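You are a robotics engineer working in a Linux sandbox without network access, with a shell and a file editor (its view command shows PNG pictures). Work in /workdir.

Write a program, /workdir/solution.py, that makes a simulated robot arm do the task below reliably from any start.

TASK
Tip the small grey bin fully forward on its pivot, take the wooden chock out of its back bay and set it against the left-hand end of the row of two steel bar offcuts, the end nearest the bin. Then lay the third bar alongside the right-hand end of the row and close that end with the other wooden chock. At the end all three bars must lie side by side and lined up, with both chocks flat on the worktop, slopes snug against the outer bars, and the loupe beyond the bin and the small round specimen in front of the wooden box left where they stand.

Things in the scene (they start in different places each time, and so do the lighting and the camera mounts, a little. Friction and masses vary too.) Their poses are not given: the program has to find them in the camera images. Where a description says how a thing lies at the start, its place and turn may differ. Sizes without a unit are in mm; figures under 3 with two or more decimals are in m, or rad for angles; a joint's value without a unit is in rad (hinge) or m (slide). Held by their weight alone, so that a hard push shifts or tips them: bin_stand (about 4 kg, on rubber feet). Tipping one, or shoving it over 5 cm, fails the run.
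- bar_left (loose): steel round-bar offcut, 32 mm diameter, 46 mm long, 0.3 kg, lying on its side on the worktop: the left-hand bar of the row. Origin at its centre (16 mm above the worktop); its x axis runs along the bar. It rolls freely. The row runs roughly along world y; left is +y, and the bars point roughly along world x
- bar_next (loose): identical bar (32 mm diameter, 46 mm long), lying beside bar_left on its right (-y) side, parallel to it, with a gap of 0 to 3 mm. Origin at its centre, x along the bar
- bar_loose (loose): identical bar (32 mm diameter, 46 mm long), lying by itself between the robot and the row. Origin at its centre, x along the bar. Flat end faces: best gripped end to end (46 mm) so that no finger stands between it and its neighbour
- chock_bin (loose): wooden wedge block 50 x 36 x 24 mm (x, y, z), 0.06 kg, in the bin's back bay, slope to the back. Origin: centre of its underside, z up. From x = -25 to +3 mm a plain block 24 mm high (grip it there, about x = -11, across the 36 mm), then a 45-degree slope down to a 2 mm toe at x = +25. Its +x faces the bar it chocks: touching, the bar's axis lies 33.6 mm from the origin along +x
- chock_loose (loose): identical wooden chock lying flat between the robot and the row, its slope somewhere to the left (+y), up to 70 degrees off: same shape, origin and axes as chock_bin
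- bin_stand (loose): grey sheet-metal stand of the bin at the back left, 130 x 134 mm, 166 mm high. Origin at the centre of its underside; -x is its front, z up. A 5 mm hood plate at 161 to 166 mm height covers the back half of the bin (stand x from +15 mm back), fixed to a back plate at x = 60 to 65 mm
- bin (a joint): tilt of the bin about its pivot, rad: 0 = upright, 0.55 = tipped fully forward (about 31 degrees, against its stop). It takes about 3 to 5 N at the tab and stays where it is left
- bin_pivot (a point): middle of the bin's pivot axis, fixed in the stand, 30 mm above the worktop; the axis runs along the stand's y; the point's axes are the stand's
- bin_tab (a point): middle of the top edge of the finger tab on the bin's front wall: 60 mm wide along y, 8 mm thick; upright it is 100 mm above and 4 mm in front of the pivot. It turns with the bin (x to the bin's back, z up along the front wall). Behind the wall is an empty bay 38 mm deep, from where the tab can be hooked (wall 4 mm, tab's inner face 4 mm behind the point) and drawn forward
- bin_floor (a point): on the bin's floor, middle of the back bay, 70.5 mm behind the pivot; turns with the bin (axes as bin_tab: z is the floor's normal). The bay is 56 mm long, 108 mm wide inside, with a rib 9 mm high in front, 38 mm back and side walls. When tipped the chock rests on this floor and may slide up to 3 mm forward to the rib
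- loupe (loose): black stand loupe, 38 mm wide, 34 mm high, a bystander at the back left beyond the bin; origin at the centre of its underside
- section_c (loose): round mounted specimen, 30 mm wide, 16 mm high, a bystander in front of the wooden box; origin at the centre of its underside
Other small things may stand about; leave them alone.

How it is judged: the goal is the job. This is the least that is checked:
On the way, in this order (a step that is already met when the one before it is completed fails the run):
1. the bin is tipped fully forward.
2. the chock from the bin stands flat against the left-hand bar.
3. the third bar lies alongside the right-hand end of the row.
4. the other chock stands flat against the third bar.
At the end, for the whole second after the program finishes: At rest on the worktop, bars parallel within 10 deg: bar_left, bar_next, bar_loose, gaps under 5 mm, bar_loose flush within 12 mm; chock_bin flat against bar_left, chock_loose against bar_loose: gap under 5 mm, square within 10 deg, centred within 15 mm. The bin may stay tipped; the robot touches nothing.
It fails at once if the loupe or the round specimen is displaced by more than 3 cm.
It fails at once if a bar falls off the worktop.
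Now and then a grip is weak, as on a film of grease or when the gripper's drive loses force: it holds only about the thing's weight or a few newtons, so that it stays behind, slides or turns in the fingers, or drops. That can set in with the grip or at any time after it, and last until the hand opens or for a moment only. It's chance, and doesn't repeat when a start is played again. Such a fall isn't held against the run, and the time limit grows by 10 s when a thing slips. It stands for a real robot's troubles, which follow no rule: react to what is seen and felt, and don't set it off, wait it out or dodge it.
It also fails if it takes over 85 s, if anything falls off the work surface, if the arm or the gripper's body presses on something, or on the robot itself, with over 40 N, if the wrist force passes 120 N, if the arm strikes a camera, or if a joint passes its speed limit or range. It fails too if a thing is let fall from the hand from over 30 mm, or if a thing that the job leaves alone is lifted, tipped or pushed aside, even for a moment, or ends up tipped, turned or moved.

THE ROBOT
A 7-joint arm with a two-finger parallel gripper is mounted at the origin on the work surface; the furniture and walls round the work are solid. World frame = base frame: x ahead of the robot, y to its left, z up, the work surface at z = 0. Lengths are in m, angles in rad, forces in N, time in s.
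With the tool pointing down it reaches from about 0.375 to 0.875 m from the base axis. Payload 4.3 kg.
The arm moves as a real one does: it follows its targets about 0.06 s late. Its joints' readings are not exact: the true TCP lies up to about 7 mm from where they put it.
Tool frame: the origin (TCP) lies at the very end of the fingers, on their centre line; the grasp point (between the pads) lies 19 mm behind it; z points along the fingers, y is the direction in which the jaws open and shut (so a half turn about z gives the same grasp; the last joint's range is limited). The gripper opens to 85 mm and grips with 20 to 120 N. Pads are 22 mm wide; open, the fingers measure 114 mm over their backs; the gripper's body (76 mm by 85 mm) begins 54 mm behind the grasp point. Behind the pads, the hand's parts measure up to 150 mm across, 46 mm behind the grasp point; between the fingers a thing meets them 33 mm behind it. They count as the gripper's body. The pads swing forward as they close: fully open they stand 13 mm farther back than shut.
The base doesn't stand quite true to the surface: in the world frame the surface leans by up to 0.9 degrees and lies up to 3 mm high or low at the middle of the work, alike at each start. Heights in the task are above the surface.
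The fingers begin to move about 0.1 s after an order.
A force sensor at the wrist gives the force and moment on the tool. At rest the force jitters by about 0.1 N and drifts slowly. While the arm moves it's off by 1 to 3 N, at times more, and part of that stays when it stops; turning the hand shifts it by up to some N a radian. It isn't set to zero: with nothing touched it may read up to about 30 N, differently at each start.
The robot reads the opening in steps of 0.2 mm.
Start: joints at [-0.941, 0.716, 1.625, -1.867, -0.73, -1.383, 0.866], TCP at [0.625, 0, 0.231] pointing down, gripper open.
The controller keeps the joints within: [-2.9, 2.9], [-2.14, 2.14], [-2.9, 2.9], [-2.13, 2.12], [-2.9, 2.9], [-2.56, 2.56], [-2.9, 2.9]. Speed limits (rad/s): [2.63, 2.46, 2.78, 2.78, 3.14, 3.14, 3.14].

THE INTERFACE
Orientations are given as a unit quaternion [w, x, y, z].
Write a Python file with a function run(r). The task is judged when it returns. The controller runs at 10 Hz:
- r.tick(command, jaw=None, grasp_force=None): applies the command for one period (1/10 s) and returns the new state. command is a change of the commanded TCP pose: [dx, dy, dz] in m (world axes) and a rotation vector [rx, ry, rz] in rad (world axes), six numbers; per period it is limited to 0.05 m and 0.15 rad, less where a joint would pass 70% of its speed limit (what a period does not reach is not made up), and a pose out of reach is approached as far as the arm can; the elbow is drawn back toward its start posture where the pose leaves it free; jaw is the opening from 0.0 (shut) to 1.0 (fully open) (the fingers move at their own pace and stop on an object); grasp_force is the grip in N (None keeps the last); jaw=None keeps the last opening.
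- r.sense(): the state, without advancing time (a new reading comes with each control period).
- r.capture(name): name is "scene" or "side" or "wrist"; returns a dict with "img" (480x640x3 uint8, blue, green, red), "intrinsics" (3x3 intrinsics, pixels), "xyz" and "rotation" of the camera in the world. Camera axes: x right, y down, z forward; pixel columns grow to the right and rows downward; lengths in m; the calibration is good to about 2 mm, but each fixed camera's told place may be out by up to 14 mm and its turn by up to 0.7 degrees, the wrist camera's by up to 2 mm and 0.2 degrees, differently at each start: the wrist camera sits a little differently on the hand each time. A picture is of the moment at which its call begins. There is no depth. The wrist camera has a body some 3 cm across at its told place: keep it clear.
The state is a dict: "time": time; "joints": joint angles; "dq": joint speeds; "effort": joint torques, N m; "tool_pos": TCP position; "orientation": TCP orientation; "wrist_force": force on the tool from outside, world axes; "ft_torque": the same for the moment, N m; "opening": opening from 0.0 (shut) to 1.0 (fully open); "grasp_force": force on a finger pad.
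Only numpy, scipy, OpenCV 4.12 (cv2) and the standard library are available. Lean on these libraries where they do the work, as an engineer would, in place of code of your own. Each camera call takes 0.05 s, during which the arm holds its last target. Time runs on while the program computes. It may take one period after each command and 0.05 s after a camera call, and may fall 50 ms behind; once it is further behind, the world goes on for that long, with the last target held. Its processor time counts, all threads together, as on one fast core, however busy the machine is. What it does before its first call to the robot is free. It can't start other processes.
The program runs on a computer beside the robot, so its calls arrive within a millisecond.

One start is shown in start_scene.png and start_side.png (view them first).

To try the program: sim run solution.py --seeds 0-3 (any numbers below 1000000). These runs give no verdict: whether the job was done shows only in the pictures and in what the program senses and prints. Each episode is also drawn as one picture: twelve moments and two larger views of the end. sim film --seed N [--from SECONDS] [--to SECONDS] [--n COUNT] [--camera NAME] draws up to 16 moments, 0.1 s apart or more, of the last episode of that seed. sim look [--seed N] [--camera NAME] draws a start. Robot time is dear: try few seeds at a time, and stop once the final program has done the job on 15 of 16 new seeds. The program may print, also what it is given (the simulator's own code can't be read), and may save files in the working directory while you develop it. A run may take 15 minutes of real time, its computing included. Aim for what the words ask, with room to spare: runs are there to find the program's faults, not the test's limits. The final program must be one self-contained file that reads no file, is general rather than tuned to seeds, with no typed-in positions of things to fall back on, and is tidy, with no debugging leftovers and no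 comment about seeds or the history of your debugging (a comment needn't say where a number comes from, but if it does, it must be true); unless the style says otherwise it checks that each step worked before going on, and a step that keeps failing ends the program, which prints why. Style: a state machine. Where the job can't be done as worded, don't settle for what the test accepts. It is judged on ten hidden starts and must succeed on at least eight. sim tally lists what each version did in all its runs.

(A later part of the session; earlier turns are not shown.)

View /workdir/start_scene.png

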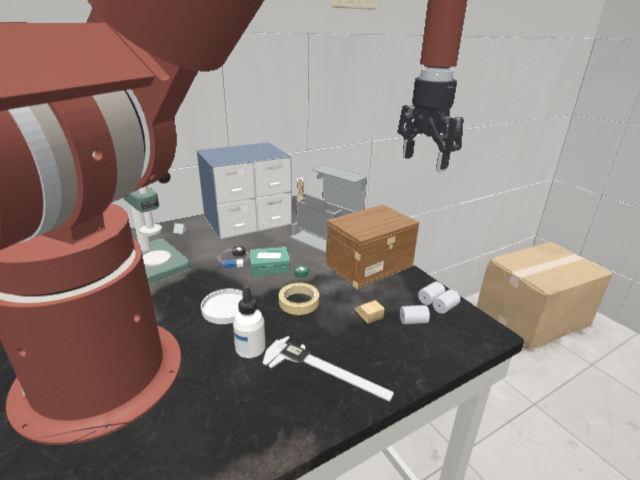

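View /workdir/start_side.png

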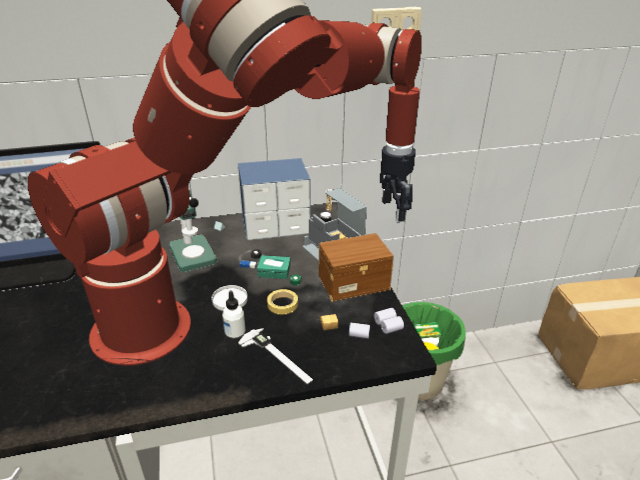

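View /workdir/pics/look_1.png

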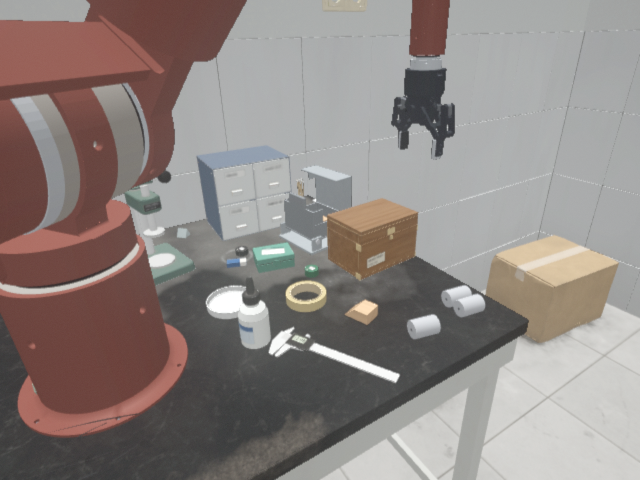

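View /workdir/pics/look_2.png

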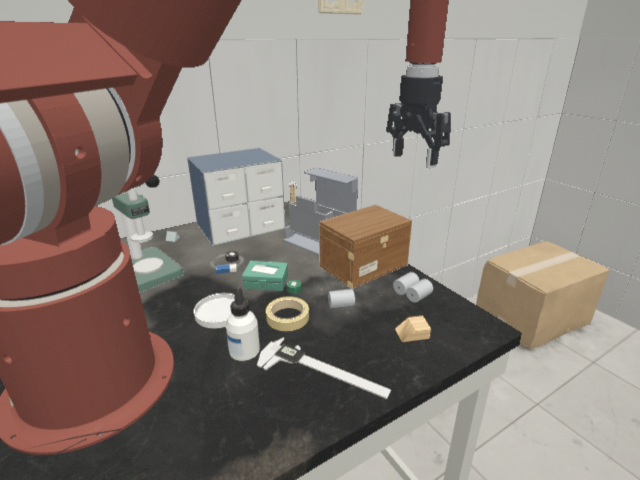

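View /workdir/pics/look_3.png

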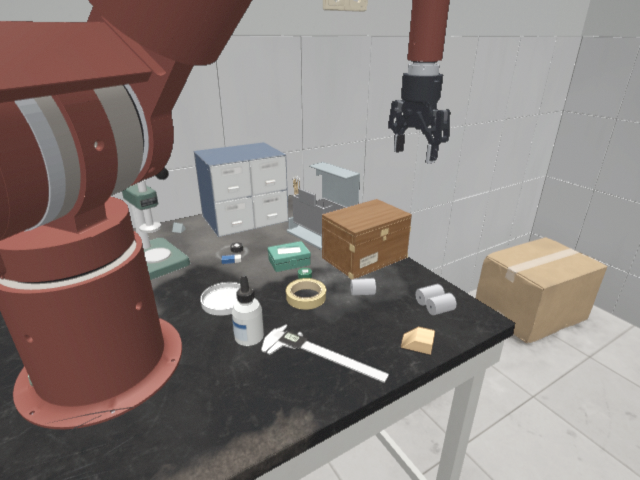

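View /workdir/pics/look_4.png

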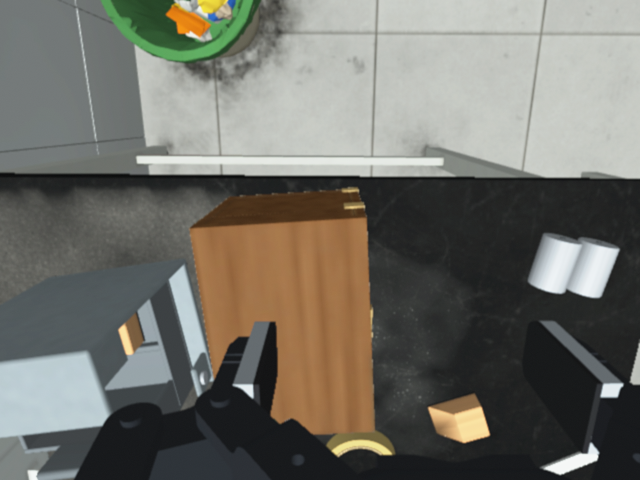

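```bash
cd /workdir; mkdir -p dev data; cat > dev/p0.py <<'E'
import numpy as np, cv2, pickle
from scipy.spatial.transform import Rotation as Ro
np.set_printoptions(precision=4,suppress=True)
def run(r):
    s=r.sense(); print(s)
    R=Ro.from_quat(s['orientation'],scalar_first=True).as_matrix(); print(R)
    D={}
    for n in ['scene','side','wrist']:
        c=r.capture(n); D[n]=c
        print(n,c['intrinsics'],c['xyz'],c['rotation'])
    Rc=np.array(c['rotation'])
    if Rc.size==4: Rc=Ro.from_quat(Rc,scalar_first=True).as_matrix()
    print(R.T@(np.array(c['xyz'])-s['tool_pos']),R.T@Rc)
    pickle.dump(D,open('/workdir/data/p0.pk','wb'))
E
sim run dev/p0.py --seeds 0
```

```text
seed 0: ran (1.45 s)
  peaks (forces smoothed over 0.04 s; joint_speed as a share of its limit): {'wrist_N': 0.03, 'joint_speed': 0.0}
  printed:
    {'time': 0.0, 'joints': array([-0.9414,  0.7162,  1.6243, -1.8671, -0.7299, -1.3833,  0.8659]), 'dq': array([-0.0018, -0.0008, -0.0014, -0.    ,  0.0008,  0.0025,  0.0004]), 'effort': array([   1.288 , -115.5865,   26.7982,   23.7944,   -1.6732,    0.0529,
              0.0056]), 'tool_pos': array([ 0.6248, -0.    ,  0.2309]), 'orientation': array([-0.0001,  1.    , -0.    , -0.0004]), 'wrist_force': array([  7.4599,  14.5688, -24.4175]), 'ft_torque': array([ 0.2671, -0.1873, -0.0325]), 'grasp_force': 0.0, 'opening': 1.0011475409836064}
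    [[ 1.     -0.     -0.0007]
     [-0.     -1.      0.0003]
     [-0.0007 -0.0003 -1.    ]]
    scene [[404.1079   0.     322.4902]
     [  0.     404.1079 231.3309]
     [  0.       0.       1.    ]] [ 0.0405 -0.5874  0.4736] [-0.5147  0.8113 -0.2423  0.1344]
    side [[516.1523   0.     319.1624]
     [  0.     516.1523 246.6904]
     [  0.       0.       1.    ]] [ 0.1813 -0.9764  0.8478] [-0.461   0.8781 -0.1194  0.048 ]
    wrist [[422.3892   0.     327.314 ]
     [  0.     422.3892 242.9277]
     [  0.       0.       1.    ]] [0.7001 0.0256 0.3724] [ 0.1056  0.6993 -0.699  -0.1061]
    [ 0.0752 -0.0257 -0.1415] [[ 0.0002 -0.9554 -0.2953]
     [ 1.      0.0004 -0.0003]
     [ 0.0004 -0.2953  0.9554]]
1 run
```

```bash
cd /workdir; cat > dev/p1.py <<'E'
import numpy as np, cv2, pickle
from scipy.spatial.transform import Rotation as Ro
np.set_printoptions(precision=4,suppress=True)
def down(yaw,pitch=0): return Ro.from_euler('z',yaw)*Ro.from_euler('y',pitch)*Ro.from_euler('x',np.pi)
def run(r):
    s=r.sense(); P=np.array(s['tool_pos']); R=Ro.from_quat(s['orientation'],scalar_first=True)
    D=[]
    for n in ['scene','side']: D.append((n,r.capture(n),s))
    tag='%d'%(abs(D[0][1]['xyz'][0])*1e5); print(tag)
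    def go(p,Q):
        nonlocal P,R
        p=np.array(p); dp=p-P; dr=(Q*R.inv()).as_rotvec()
        n=int(max(np.linalg.norm(dp)/.02,np.linalg.norm(dr)/.07))+3
        u=np.linspace(0,1,n+1); u=u*u*(3-2*u)
        for d in np.diff(u): s=r.tick(np.r_[dp*d,dr*d])
        for i in range(4): s=r.tick(np.zeros(6))
        P,R=p,Q
        print(s['time'],s['tool_pos']-p,s['joints'],s['wrist_force'])
        D.append(('wrist',r.capture('wrist'),s))
    go([.52,-.2,.2],down(0))
    go([.52,-.2,.1],down(0))
    go([.52,-.2,.25],down(0))
    go([.50,.25,.26],down(0))
    go([.40,.25,.26],down(0,-.4))
    pickle.dump(D,open('/workdir/data/p1_%s.pk'%tag,'wb'))
    cv2.imwrite('/workdir/data/p1_%s.png'%tag,np.vstack([np.hstack([D[2][1]['img'],D[3][1]['img']]),np.hstack([D[5][1]['img'],D[6][1]['img']])]))
E
sim run dev/p1.py --seeds 0-2
```

```text
seed 0: ran (10.15 s)
  peaks (forces smoothed over 0.04 s; joint_speed as a share of its limit): {'wrist_N': 12.6, 'joint_speed': 0.83}
  printed:
    4050
    1.9 [ 0.0002 -0.0006  0.0009] [-1.4341  0.6603  1.7307 -2.1077 -0.6956 -1.2449  0.5995] [  7.7232  14.9006 -24.619 ]
    3.15 [-0.001   0.0017 -0.0006] [-1.0825  0.5956  1.1054 -2.1262 -0.7172 -0.8625  0.4579] [  7.6418  14.5524 -24.8388]
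    4.6 [0.0017 0.0005 0.0008] [-1.2411  0.3508  1.303  -1.9627 -0.3775 -1.1089  0.2185] [  7.584   14.7437 -24.5265]
    7.55 [ 0.0002 -0.0005  0.0003] [-0.4814  0.3622  1.4114 -1.9633 -0.3951 -1.1494  1.0898] [  7.6362  14.6592 -24.4208]
    8.8 [ 0.037   0.0101 -0.0055] [ 0.3685  0.1384  0.4421 -2.1237 -0.3476 -0.7508  1.0424] [  7.8679  14.9557 -24.7339]
seed 1: ran (10.15 s)
  peaks (forces smoothed over 0.04 s; joint_speed as a share of its limit): {'wrist_N': 12.6, 'joint_speed': 0.83}
  printed:
    6011
    1.9 [ 0.0002 -0.0006  0.0009] [-1.4341  0.6603  1.7307 -2.1077 -0.6956 -1.2449  0.5995] [  2.5674 -13.5348  -6.1245]
    3.15 [-0.001   0.0017 -0.0006] [-1.0825  0.5956  1.1054 -2.1262 -0.7172 -0.8626  0.4579] [  2.3453 -13.5728  -6.1422]
    4.6 [0.0017 0.0005 0.0008] [-1.2411  0.3508  1.303  -1.9627 -0.3775 -1.1089  0.2185] [  2.5604 -13.8177  -6.3294]
    7.55 [ 0.0002 -0.0005  0.0003] [-0.4815  0.3622  1.4114 -1.9633 -0.3951 -1.1494  1.0898] [  2.0671 -13.8676  -6.3538]
    8.8 [ 0.037   0.0101 -0.0055] [ 0.3685  0.1384  0.4421 -2.1237 -0.3477 -0.7508  1.0424] [  2.393  -13.7859  -6.4981]
seed 2: ran (10.15 s)
  peaks (forces smoothed over 0.04 s; joint_speed as a share of its limit): {'wrist_N': 12.6, 'joint_speed': 0.83}
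  printed:
    3327
    1.9 [ 0.0002 -0.0006  0.0009] [-1.4341  0.6603  1.7307 -2.1077 -0.6956 -1.2449  0.5995] [ -0.5867  -5.4372 -20.6878]
    3.15 [-0.001   0.0017 -0.0006] [-1.0825  0.5956  1.1054 -2.1262 -0.7172 -0.8626  0.4579] [ -0.2097  -5.5654 -20.8303]
    4.6 [0.0017 0.0005 0.0008] [-1.2411  0.3508  1.303  -1.9627 -0.3775 -1.1089  0.2185] [ -0.4124  -5.3982 -20.6739]
    7.55 [ 0.0002 -0.0005  0.0003] [-0.4815  0.3622  1.4114 -1.9633 -0.3951 -1.1494  1.0898] [ -0.5476  -5.5411 -20.8589]
    8.8 [ 0.0369  0.0101 -0.0055] [ 0.3685  0.1384  0.4421 -2.1237 -0.3476 -0.7508  1.0424] [ -0.3668  -5.4826 -20.4537]
seed 0 drawn, picture: /workdir/pics/film_4_0.png
seed 1 drawn, picture: /workdir/pics/film_4_1.png
seed 2 drawn, picture: /workdir/pics/film_4_2.png
3 run
```

View /workdir/data/p1_4050.png

View /workdir/data/p1_6011.png

View /workdir/data/p1_3327.png

View /workdir/pics/film_4_0.png

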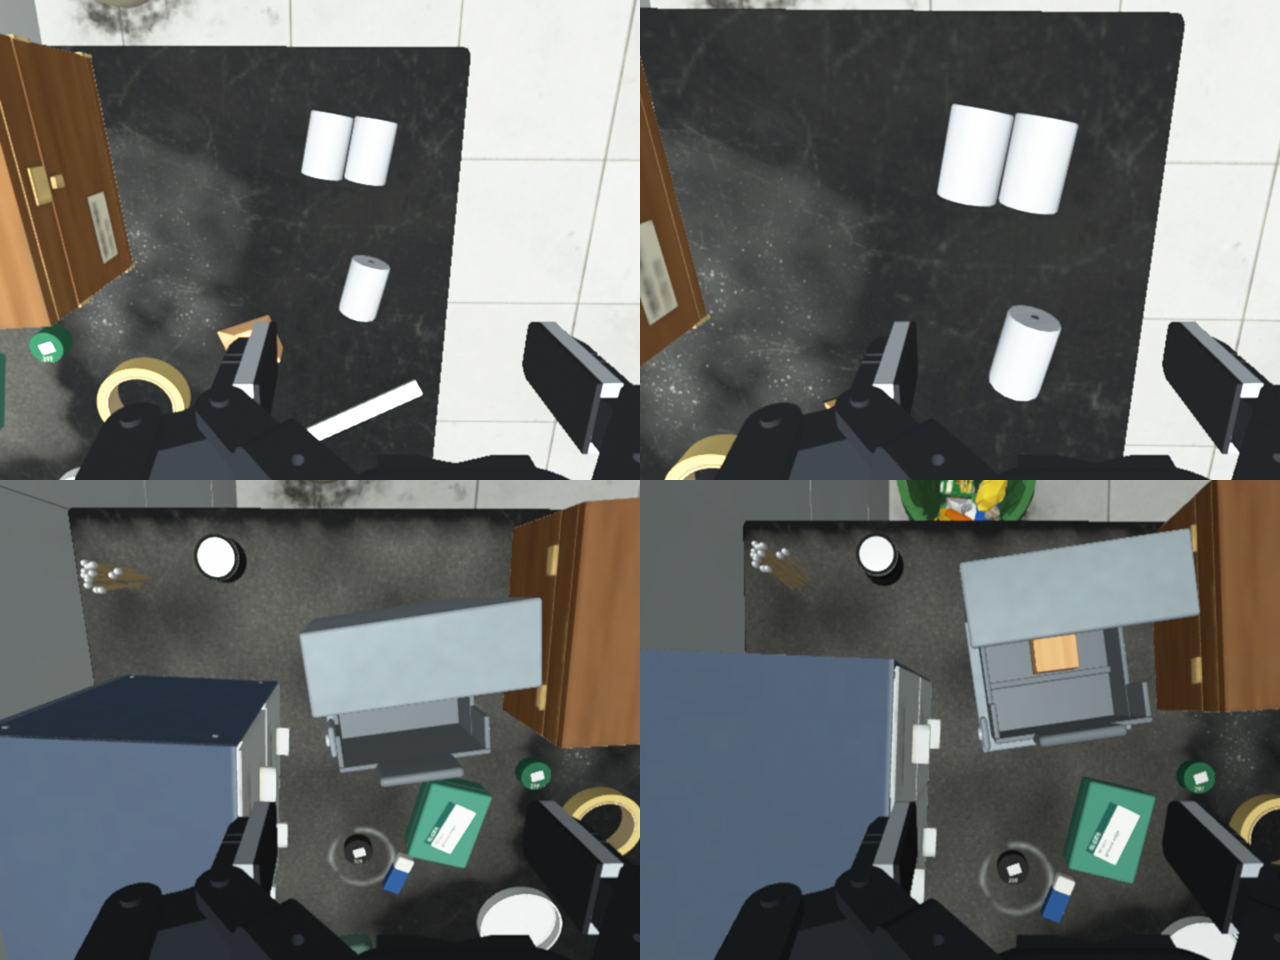

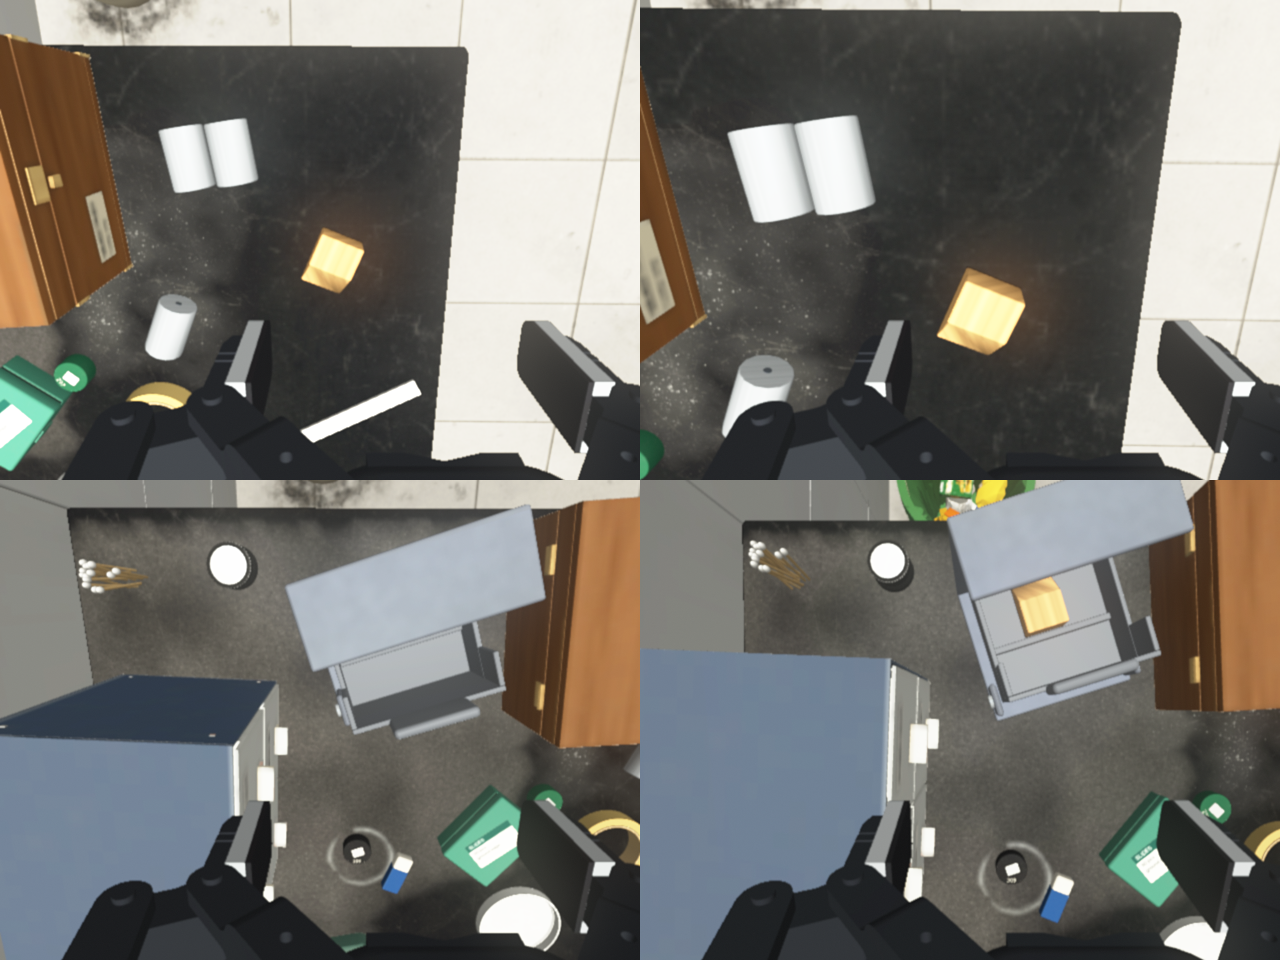

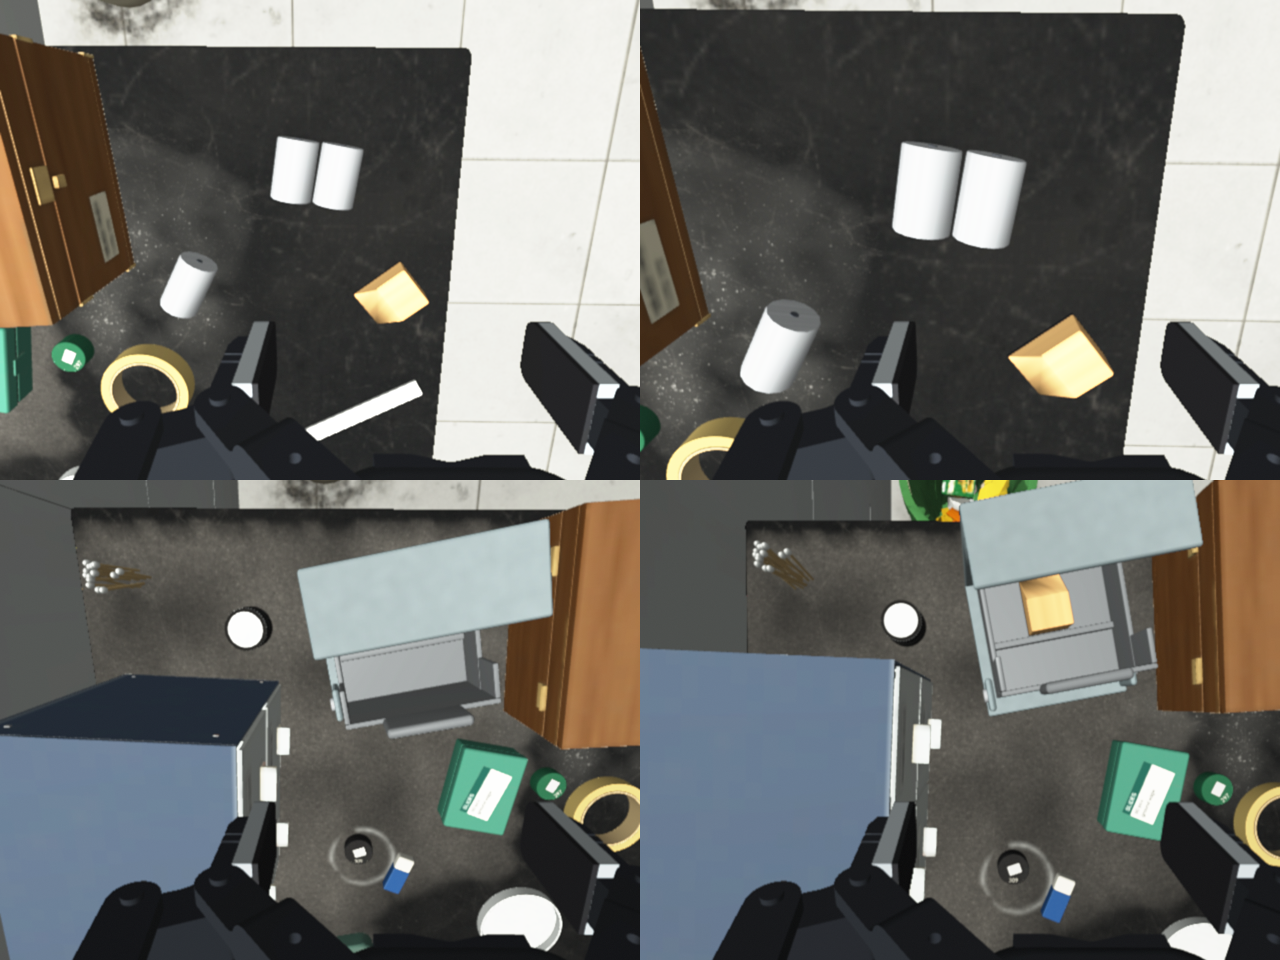

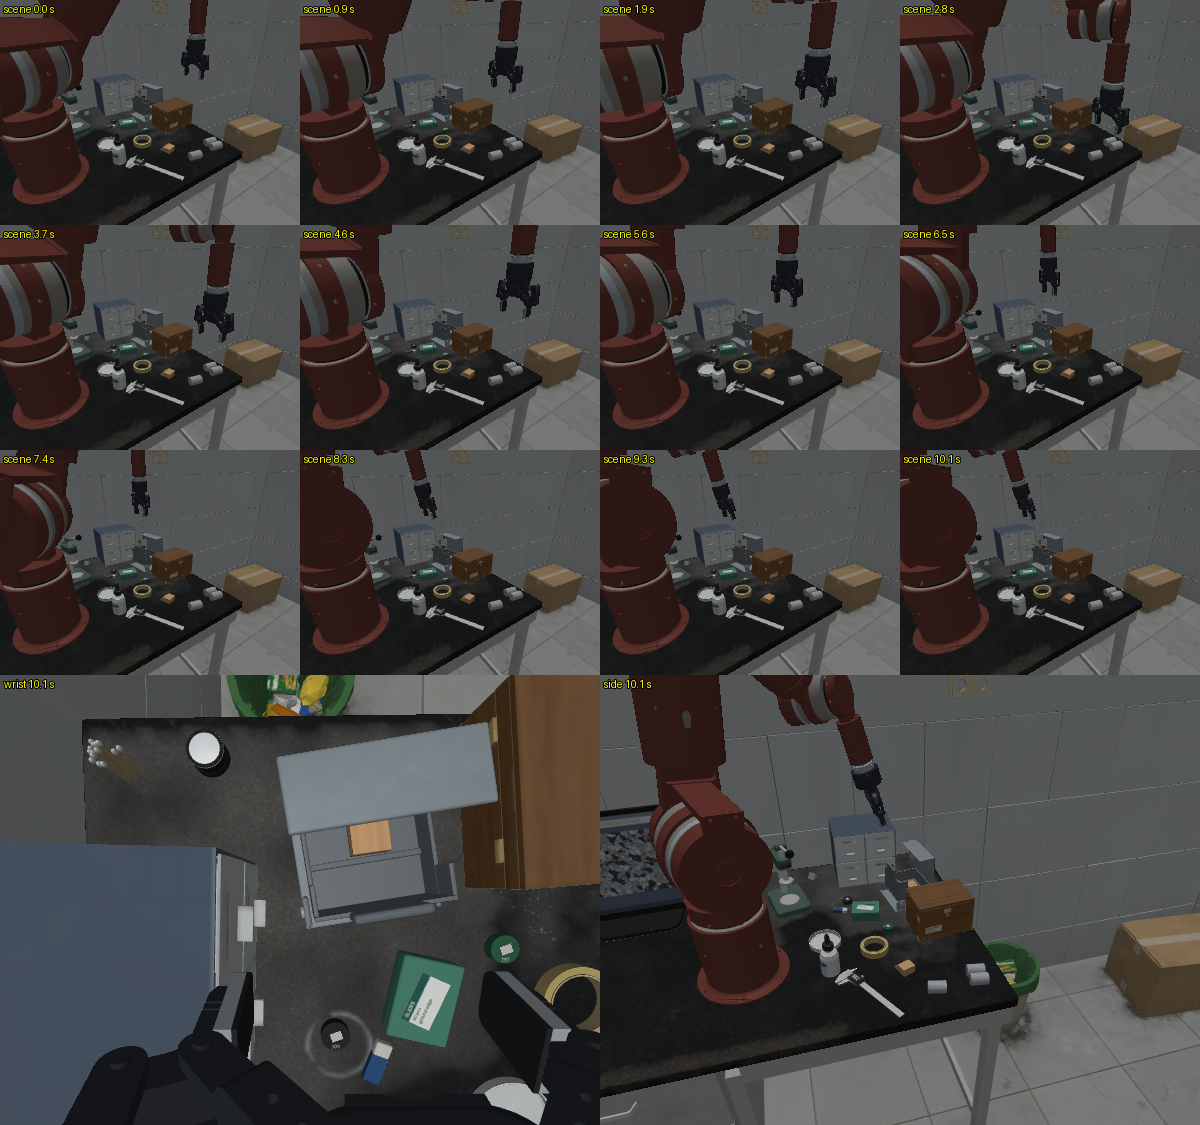

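```bash
cd /workdir; cat > dev/u.py <<'E'
import numpy as np, cv2, pickle
from scipy.spatial.transform import Rotation as Ro
np.set_printoptions(precision=4,suppress=True,linewidth=170)
def RR(c): return Ro.from_quat(c['rotation'],scalar_first=True).as_matrix()
def bp(c,uv,z):
    d=RR(c)@np.linalg.solve(c['intrinsics'],[uv[0],uv[1],1]); return c['xyz']+d*(z-c['xyz'][2])/d[2]
def pr(c,P):
    q=(np.atleast_2d(P)-c['xyz'])@RR(c)@np.array(c['intrinsics']).T; return q[:,:2]/q[:,2:]
def tri(*obs):
    A=0;b=0
    for c,uv in obs:
        d=RR(c)@np.linalg.solve(c['intrinsics'],[uv[0],uv[1],1]); d/=np.linalg.norm(d); M=np.eye(3)-np.outer(d,d); A=A+M;b=b+M@c['xyz']
    return np.linalg.solve(A,b)
E
cat > dev/a.py <<'E'
from u import *
for t in ['4050','6011','3327']:
    D=pickle.load(open(f'/workdir/data/p1_{t}.pk','rb'))
    for n,c,s in D[2:]:
        R=Ro.from_quat(s['orientation'],scalar_first=True).as_matrix()
        print(R.T@(c['xyz']-s['tool_pos']),Ro.from_matrix(R.T@RR(c)).as_rotvec(),np.array(c['intrinsics'])[[0,0,1],[0,2,2]])
    g=cv2.cvtColor(D[2][1]['img'],6).astype(float)
    ys=np.arange(60,440,20); xs=[]
    for y in ys:
        row=g[y,425:480]; i=np.where(row<100)[0].max(); xs.append(425+i+(120-row[i])/(row[i+1]-row[i]))
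    print(xs-np.polyval(np.polyfit(ys,xs,1),ys))
D=pickle.load(open(f'/workdir/data/p1_4050.pk','rb'))
c=D[2][1]; print('corner',bp(c,(468,48),0),'box',bp(c,(132,265),0),bp(c,(92,55),0),bp(c,(60,320),0),'bar',bp(c,(328,145),.016),bp(c,(364,288),.016),'tape',bp(c,(143,395),.02))
a,b=D[5][1],D[6][1]
for n,u,v in [('hoodFL',(312,236),(330,166)),('hoodFR',(541,204),(558,135)),('hoodBL',(301,153),(320,83)),('hoodBR',(541,118),(550,50)),('tabL',(381,301),(396,262)),('tabR',(462,291),(486,250)),('cab',(240,263),(254,180)),('boxtop',(612,264),(600,228))]:
    print(n,tri((a,u),(b,v)))
D=pickle.load(open(f'/workdir/data/p1_6011.pk','rb'))
c=D[2][1]; print('bar',bp(c,(186,158),.016),bp(c,(170,328),.016))
cv2.imwrite('/workdir/data/z.png',np.hstack([cv2.resize(D[5][1]['img'][0:280,270:570],None,fx=3,fy=3,interpolation=cv2.INTER_CUBIC),cv2.resize(D[6][1]['img'][0:280,280:580],None,fx=3,fy=3,interpolation=cv2.INTER_CUBIC)]))
cv2.imwrite('/workdir/data/z2.png',np.hstack([cv2.resize(D[0][1]['img'][150:300,270:420],None,fx=5,fy=5,interpolation=cv2.INTER_CUBIC),cv2.resize(D[1][1]['img'][160:310,270:420],None,fx=5,fy=5,interpolation=cv2.INTER_CUBIC)]))
E
cd dev; python3 a.py
```

View /workdir/data/z.png

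View /workdir/data/z2.png

```text
[ 0.0752 -0.0257 -0.1415] [-0.235  -0.2356  1.5577] [422.3892 327.314  242.9277]
[ 0.0752 -0.0257 -0.1415] [-0.235  -0.2356  1.5577] [422.3892 327.314  242.9277]
[ 0.0752 -0.0257 -0.1415] [-0.235  -0.2356  1.5577] [422.3892 327.314  242.9277]
[ 0.0752 -0.0257 -0.1415] [-0.235  -0.2356  1.5577] [422.3892 327.314  242.9277]
[ 0.0752 -0.0257 -0.1415] [-0.235  -0.2356  1.5577] [422.3892 327.314  242.9277]
[ 0.1461 -0.0085 -0.1364 -0.274  -0.3608  0.4768  0.3849  0.2443  0.109  -0.0364 -0.125  -0.2746 -0.3791 -0.4462  0.227   0.29    0.1539 -0.0668  0.0759]
[ 0.0752 -0.0257 -0.1415] [-0.235  -0.2356  1.5577] [422.3892 327.314  242.9277]
[ 0.0752 -0.0257 -0.1415] [-0.235  -0.2356  1.5577] [422.3892 327.314  242.9277]
[ 0.0752 -0.0257 -0.1415] [-0.235  -0.2356  1.5577] [422.3892 327.314  242.9277]
[ 0.0752 -0.0257 -0.1415] [-0.235  -0.2356  1.5577] [422.3892 327.314  242.9277]
[ 0.0752 -0.0257 -0.1415] [-0.235  -0.2356  1.5577] [422.3892 327.314  242.9277]
[ 0.1167 -0.0114 -0.1221 -0.2795 -0.3642  0.4531  0.3568  0.1824  0.0321 -0.1157 -0.2416 -0.3482 -0.1572  0.4176  0.2398  0.1469 -0.0245 -0.246  -0.035 ]
[ 0.0752 -0.0257 -0.1415] [-0.235  -0.2356  1.5577] [422.3892 327.314  242.9277]
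[ 0.0752 -0.0257 -0.1415] [-0.235  -0.2356  1.5577] [422.3892 327.314  242.9277]
[ 0.0752 -0.0257 -0.1415] [-0.235  -0.2356  1.5577] [422.3892 327.314  242.9277]
[ 0.0752 -0.0257 -0.1415] [-0.235  -0.2356  1.5577] [422.3892 327.314  242.9277]
[ 0.0752 -0.0257 -0.1415] [-0.235  -0.2356  1.5577] [422.3892 327.314  242.9277]
[ 0.2739  0.1546  0.0872 -0.0052 -0.0713  0.0484 -0.2492 -0.3458 -0.3865 -0.1321 -0.1998  0.2384  0.1883  0.2747  0.1505  0.0994  0.0063 -0.1424  0.0108]
corner [ 0.6413 -0.2796  0.    ] box [ 0.4701 -0.0067  0.    ] [0.6366 0.0004 0.    ] [0.4176 0.065  0.    ] bar [ 0.5721 -0.1756  0.016 ] [ 0.4553 -0.2057  0.016 ] tape [ 0.3533 -0.0095  0.02  ]
hoodFL [0.5065 0.2842 0.1646]
hoodFR [0.5246 0.1514 0.1611]
hoodBL [0.554  0.2899 0.1627]
hoodBR [0.5724 0.1585 0.1623]
tabL [0.4469 0.2382 0.1256]
tabR [0.4552 0.18   0.1277]
cab [0.4967 0.324  0.1837]
boxtop [0.4713 0.0835 0.116 ]
bar [ 0.5625 -0.0675  0.016 ] [ 0.4182 -0.0394  0.016 ]
```

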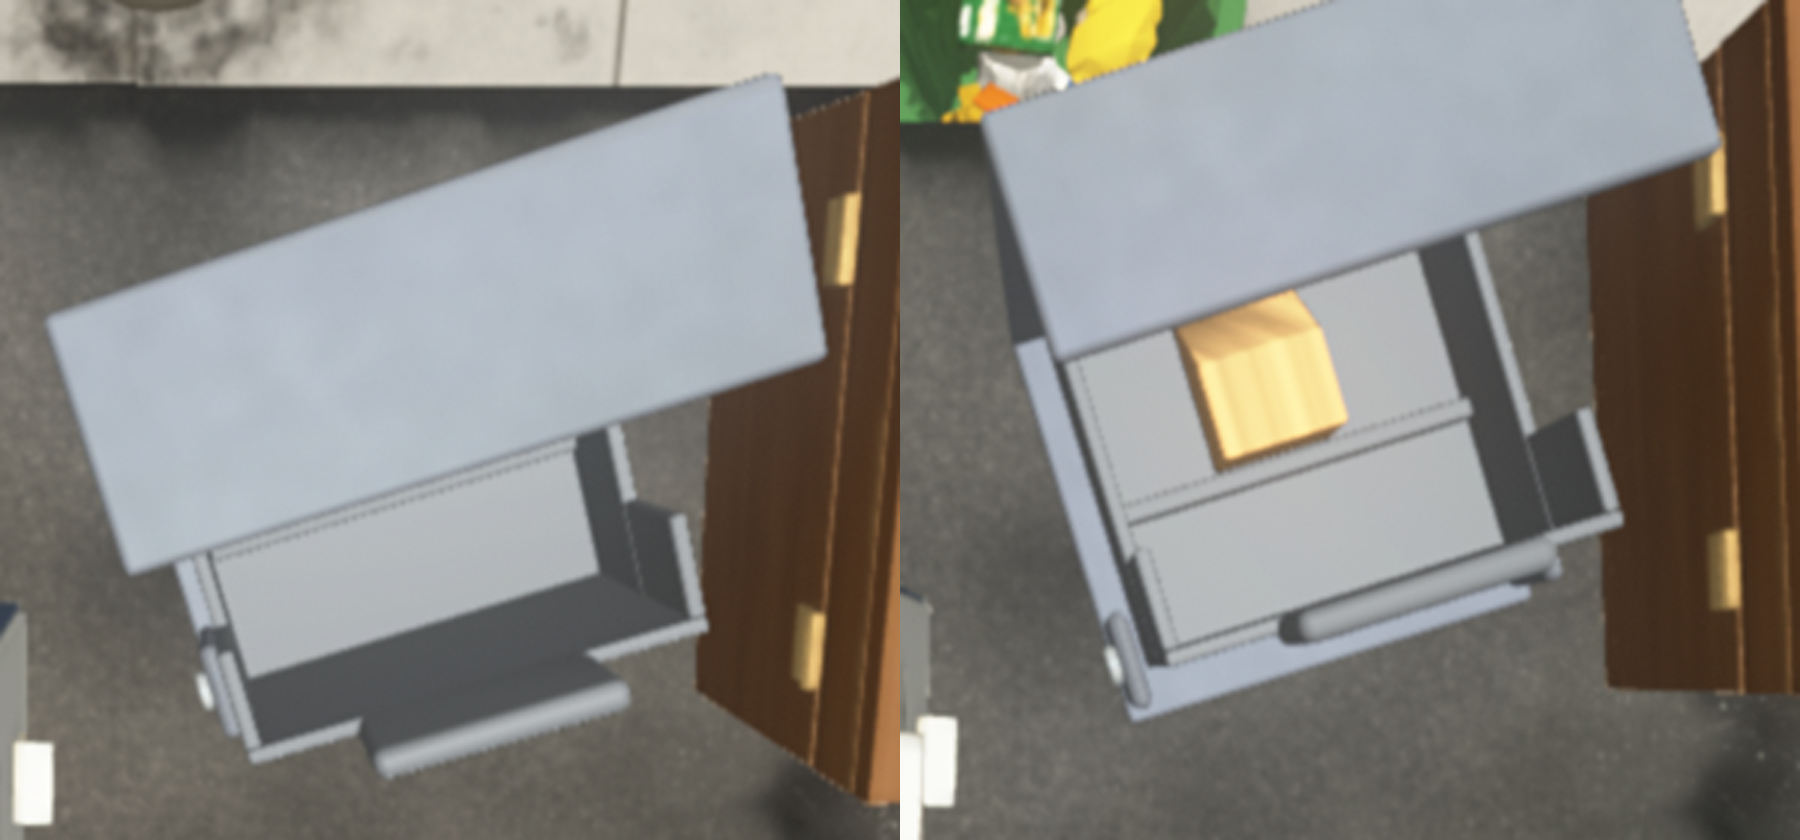

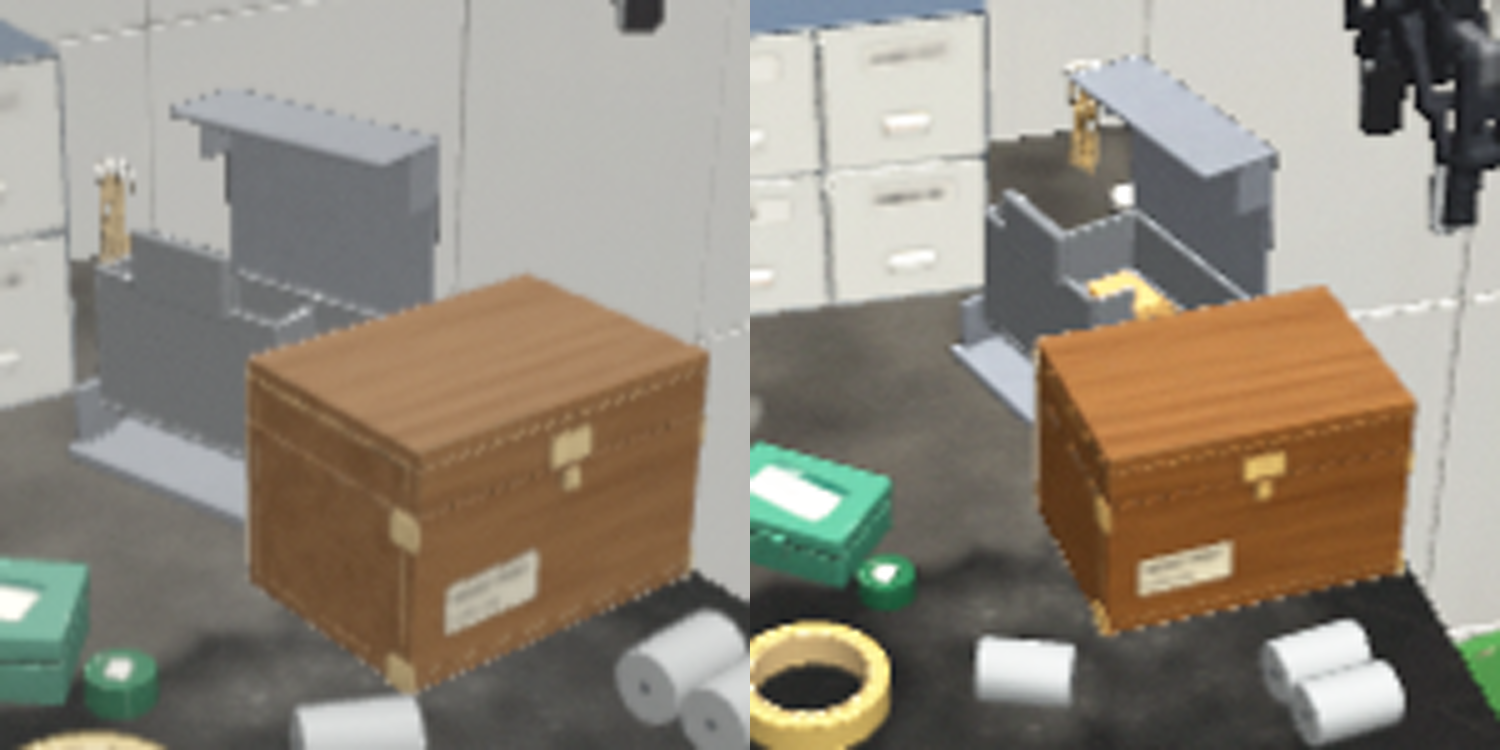

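```bash
cd /workdir; mkdir -p data/looks; time for s in $(seq 0 23); do f=$(sim look --seed $s --camera wrist | awk '{print $2}'); mv $f data/looks/w$s.png; done; python3 -c "
import cv2,numpy as np
I=[cv2.imread(f'data/looks/w{s}.png')[170:,:] for s in range(24)]
I=[cv2.putText(cv2.resize(i,None,fx=.7,fy=.7,interpolation=cv2.INTER_AREA),str(k),(5,25),0,.8,(0,0,255),2) for k,i in enumerate(I)]
cv2.imwrite('data/z.png',np.vstack([np.hstack(I[k:k+4]) for k in range(0,24,4)]))"; sim tally
```

View /workdir/data/z.png

```text
version 1, dev/p0.py: 1 runs, on seeds 0; peak wrist force 0 N, highest fall 0 mm, largest shift of a thing to be left alone 0 mm
version 2, dev/p1.py: 3 runs, on seeds 0-2; peak wrist force 13 N, highest fall 0 mm, largest shift of a thing to be left alone 0 mm
The program as it stands hasn't run.

real	3m32.770s
user	0m2.116s
sys	0m0.601s
```

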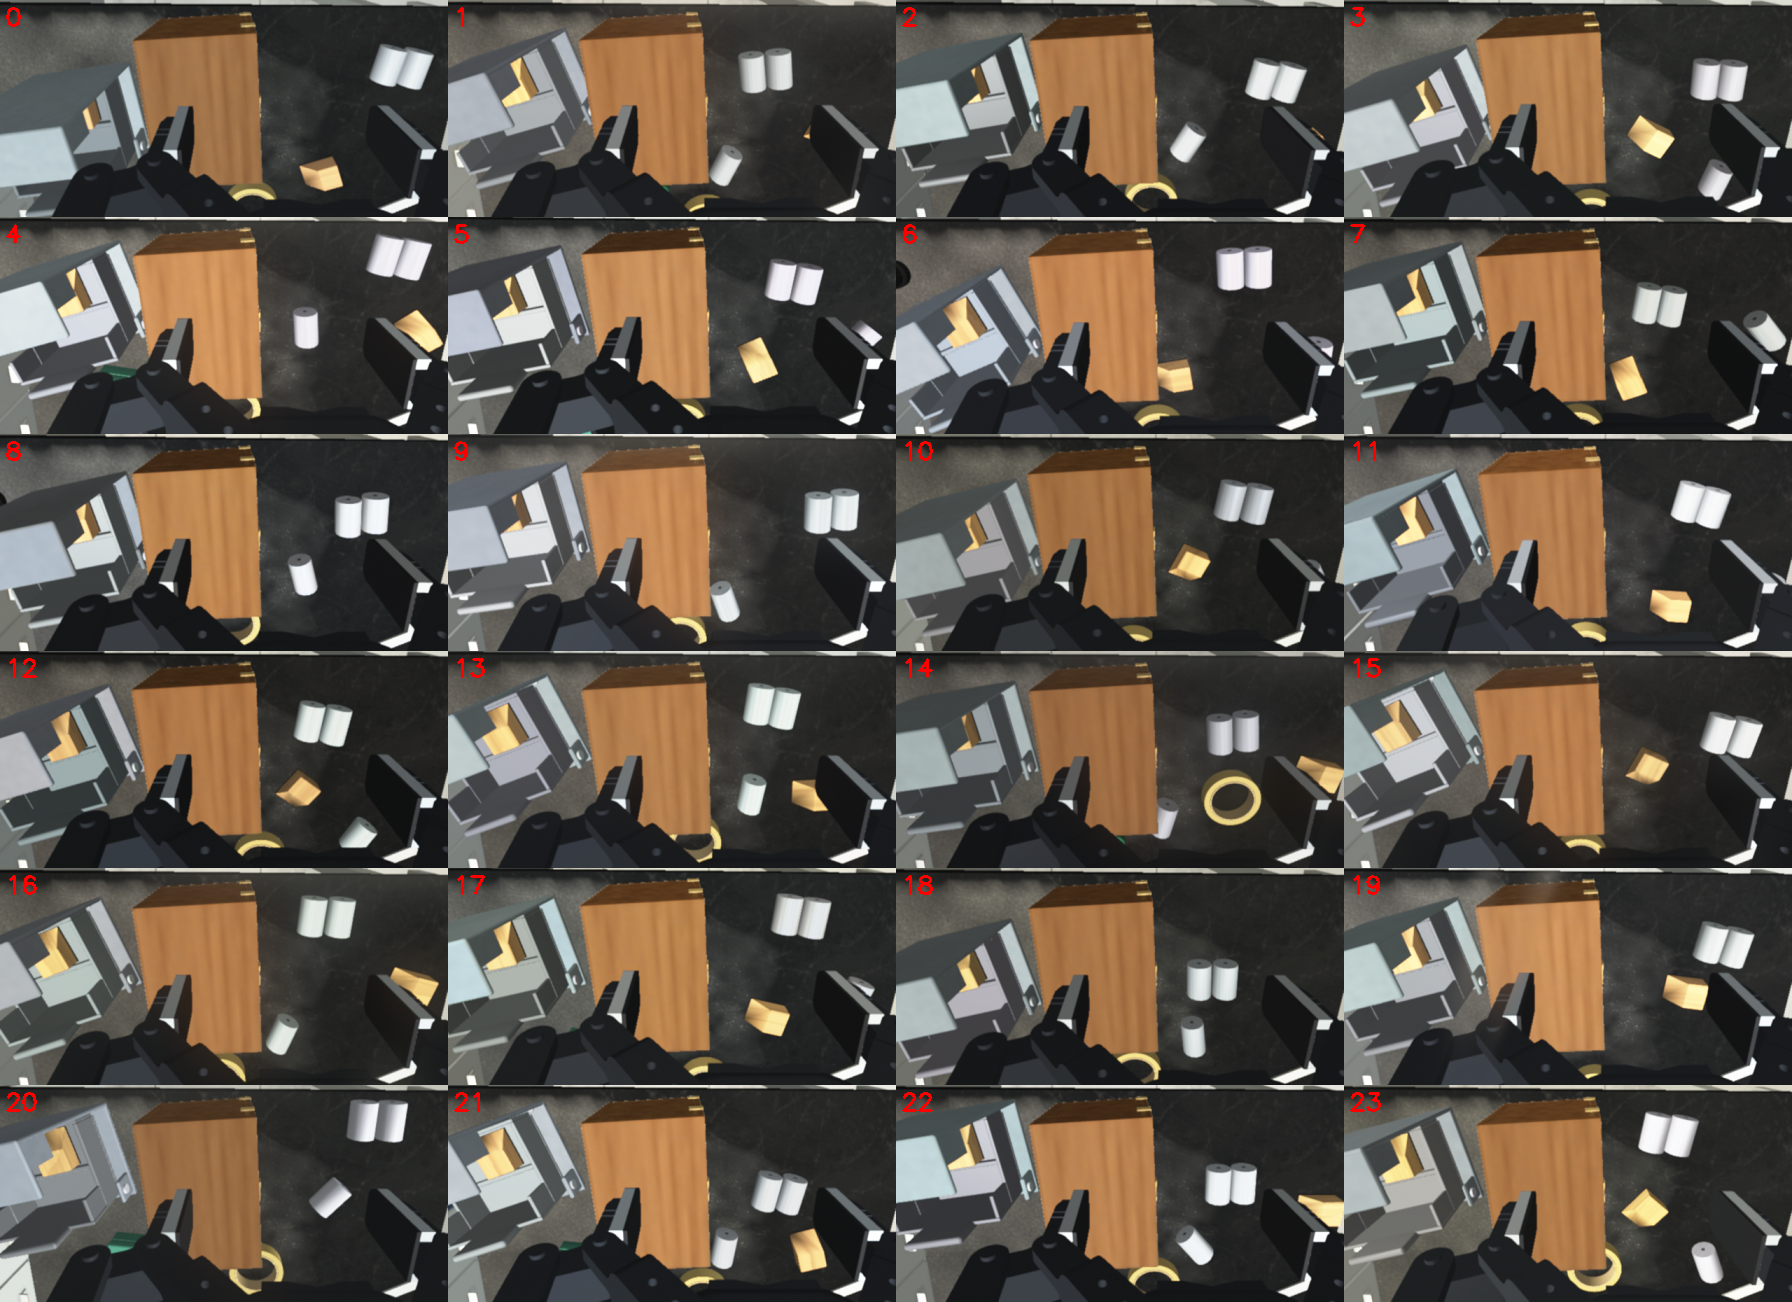

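```bash
cd /workdir/dev; cat > b.py <<'E'
from u import *
from scipy.optimize import least_squares
c=pickle.load(open('/workdir/data/p0.pk','rb'))['wrist']
a=np.linspace(0,2*np.pi,24,endpoint=False)
BAR=np.array([[x,.016*np.cos(t),.016*np.sin(t)] for x in(-.023,.023) for t in a])
def sd(uv,pts):
    h=uv[cv2.convexHull(uv.astype('f4'),returnPoints=False)[:,0]]; e=np.roll(h,-1,0)-h; n=np.c_[e[:,1],-e[:,0]]/np.hypot(*e.T)[:,None]
    return (pts@n.T-(n*h).sum(1)).max(1)
def put(x,y,z,t): return BAR@Ro.from_euler('z',t).as_matrix().T+[x,y,z]
for s in range(24):
    im=cv2.imread(f'/workdir/data/looks/w{s}.png'); m=(im.min(2)>95).astype('u1'); m[:182]=0; m[:,:385]=0; m[350:]=0
    m=cv2.morphologyEx(m,cv2.MORPH_CLOSE,np.ones((5,5)))
    k=max(cv2.findContours(m,0,1)[0],key=cv2.contourArea)[:,0].astype(float)
    p=bp(c,k.mean(0),.016)
    f=lambda v:np.minimum(sd(pr(c,put(v[0],v[1],.014,v[4])),k),sd(pr(c,put(v[2],v[3],.014,v[4])),k))+.5
    r=least_squares(f,[p[0],p[1]+.016,p[0],p[1]-.016,0],loss='cauchy',x_scale=[.001]*4+[.03])
    print(s,r.x[:4],np.degrees(r.x[4]).round(1),np.std(r.fun).round(2))
for t in ['4050','6011','3327']:
    D=pickle.load(open(f'/workdir/data/p1_{t}.pk','rb'))
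    for i in (2,3,4):
        c=D[i][1]; g=c['img'].min(2).astype(float); out=[]
        for y in (100,200,300):
            x=np.where(g[y,:600]<100)[0].max(); out.append(bp(c,(x+.5,y),-.002)[:2])
        print(out)
D=pickle.load(open(f'/workdir/data/p1_6011.pk','rb'))
cv2.imwrite('/workdir/data/z.png',np.hstack([cv2.resize(D[i][1]['img'][0:380,0:280],None,fx=2,fy=2,interpolation=cv2.INTER_CUBIC) for i in (2,3,4)]))
E
python3 b.py
```

View /workdir/data/z.png

```text
0 [ 0.5699 -0.1785  0.5658 -0.2114] -10.4 0.66
1 [ 0.5609 -0.072   0.565  -0.1053] 8.4 0.4
2 [ 0.551  -0.1531  0.546  -0.1863] -10.2 1.66
3 [ 0.5452 -0.1468  0.5431 -0.1808] 1.0 10.19
4 [ 0.6058 -0.1687  0.6011 -0.2024] -9.0 0.35
5 [ 0.5704 -0.1069  0.5646 -0.1397] -6.4 1.65
6 [ 0.5885 -0.1074  0.5904 -0.1421] 7.8 0.34
7 [ 0.5342 -0.0703  0.5363 -0.1033] -6.1 3.03
8 [ 0.5454 -0.13    0.5505 -0.164 ] 5.2 2.4
9 [ 0.5519 -0.1577  0.5562 -0.1907] 6.2 0.4
10 [ 0.5646 -0.1105  0.5643 -0.143 ] -8.3 1.97
11 [ 0.5675 -0.1216  0.5592 -0.1544] -9.8 0.37
12 [ 0.5624 -0.0782  0.5573 -0.1118] -8.3 1.76
13 [ 0.5866 -0.0773  0.5808 -0.1102] -5.8 0.33
14 [ 0.5448 -0.0997  0.5409 -0.1328] 6.3 3.75
15 [ 0.5464 -0.1639  0.5409 -0.1979] -9.6 8.23
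16 [ 0.5929 -0.0792  0.5915 -0.1138] -3.4 0.38
17 [ 0.5954 -0.1131  0.5908 -0.1467] -4.4 0.32
18 [ 0.5131 -0.0734  0.5133 -0.1082] 3.4 5.17
19 [ 0.557  -0.1533  0.5504 -0.1853] -10.2 0.4
20 [ 0.6096 -0.1408  0.609  -0.1755] 0.4 0.71
21 [ 0.5103 -0.0956  0.5062 -0.1271] -10.2 1.86
22 [ 0.5207 -0.0981  0.5216 -0.1311] 3.0 1.34
23 [ 0.5938 -0.0762  0.5897 -0.1101] -8.3 0.44
[array([ 0.6048, -0.2819]), array([ 0.5263, -0.282 ]), array([ 0.436 , -0.2812])]
[array([ 0.6007, -0.2842]), array([ 0.5454, -0.2835]), array([ 0.4817, -0.2834])]
[array([ 0.6082, -0.2812]), array([ 0.5184, -0.2804]), array([ 0.4152, -0.2804])]
[array([ 0.6048, -0.2804]), array([ 0.5263, -0.2803]), array([ 0.436 , -0.2794])]
[array([ 0.6007, -0.282 ]), array([ 0.5454, -0.2818]), array([ 0.4817, -0.2816])]
[array([ 0.6082, -0.2794]), array([ 0.5184, -0.2794]), array([ 0.4152, -0.2784])]
[array([ 0.6047, -0.2827]), array([ 0.5263, -0.282 ]), array([ 0.436 , -0.2821])]
[array([ 0.6006, -0.2842]), array([ 0.5454, -0.2836]), array([ 0.4817, -0.2835])]
[array([ 0.6082, -0.2821]), array([ 0.5184, -0.2813]), array([ 0.4152, -0.2804])]
```

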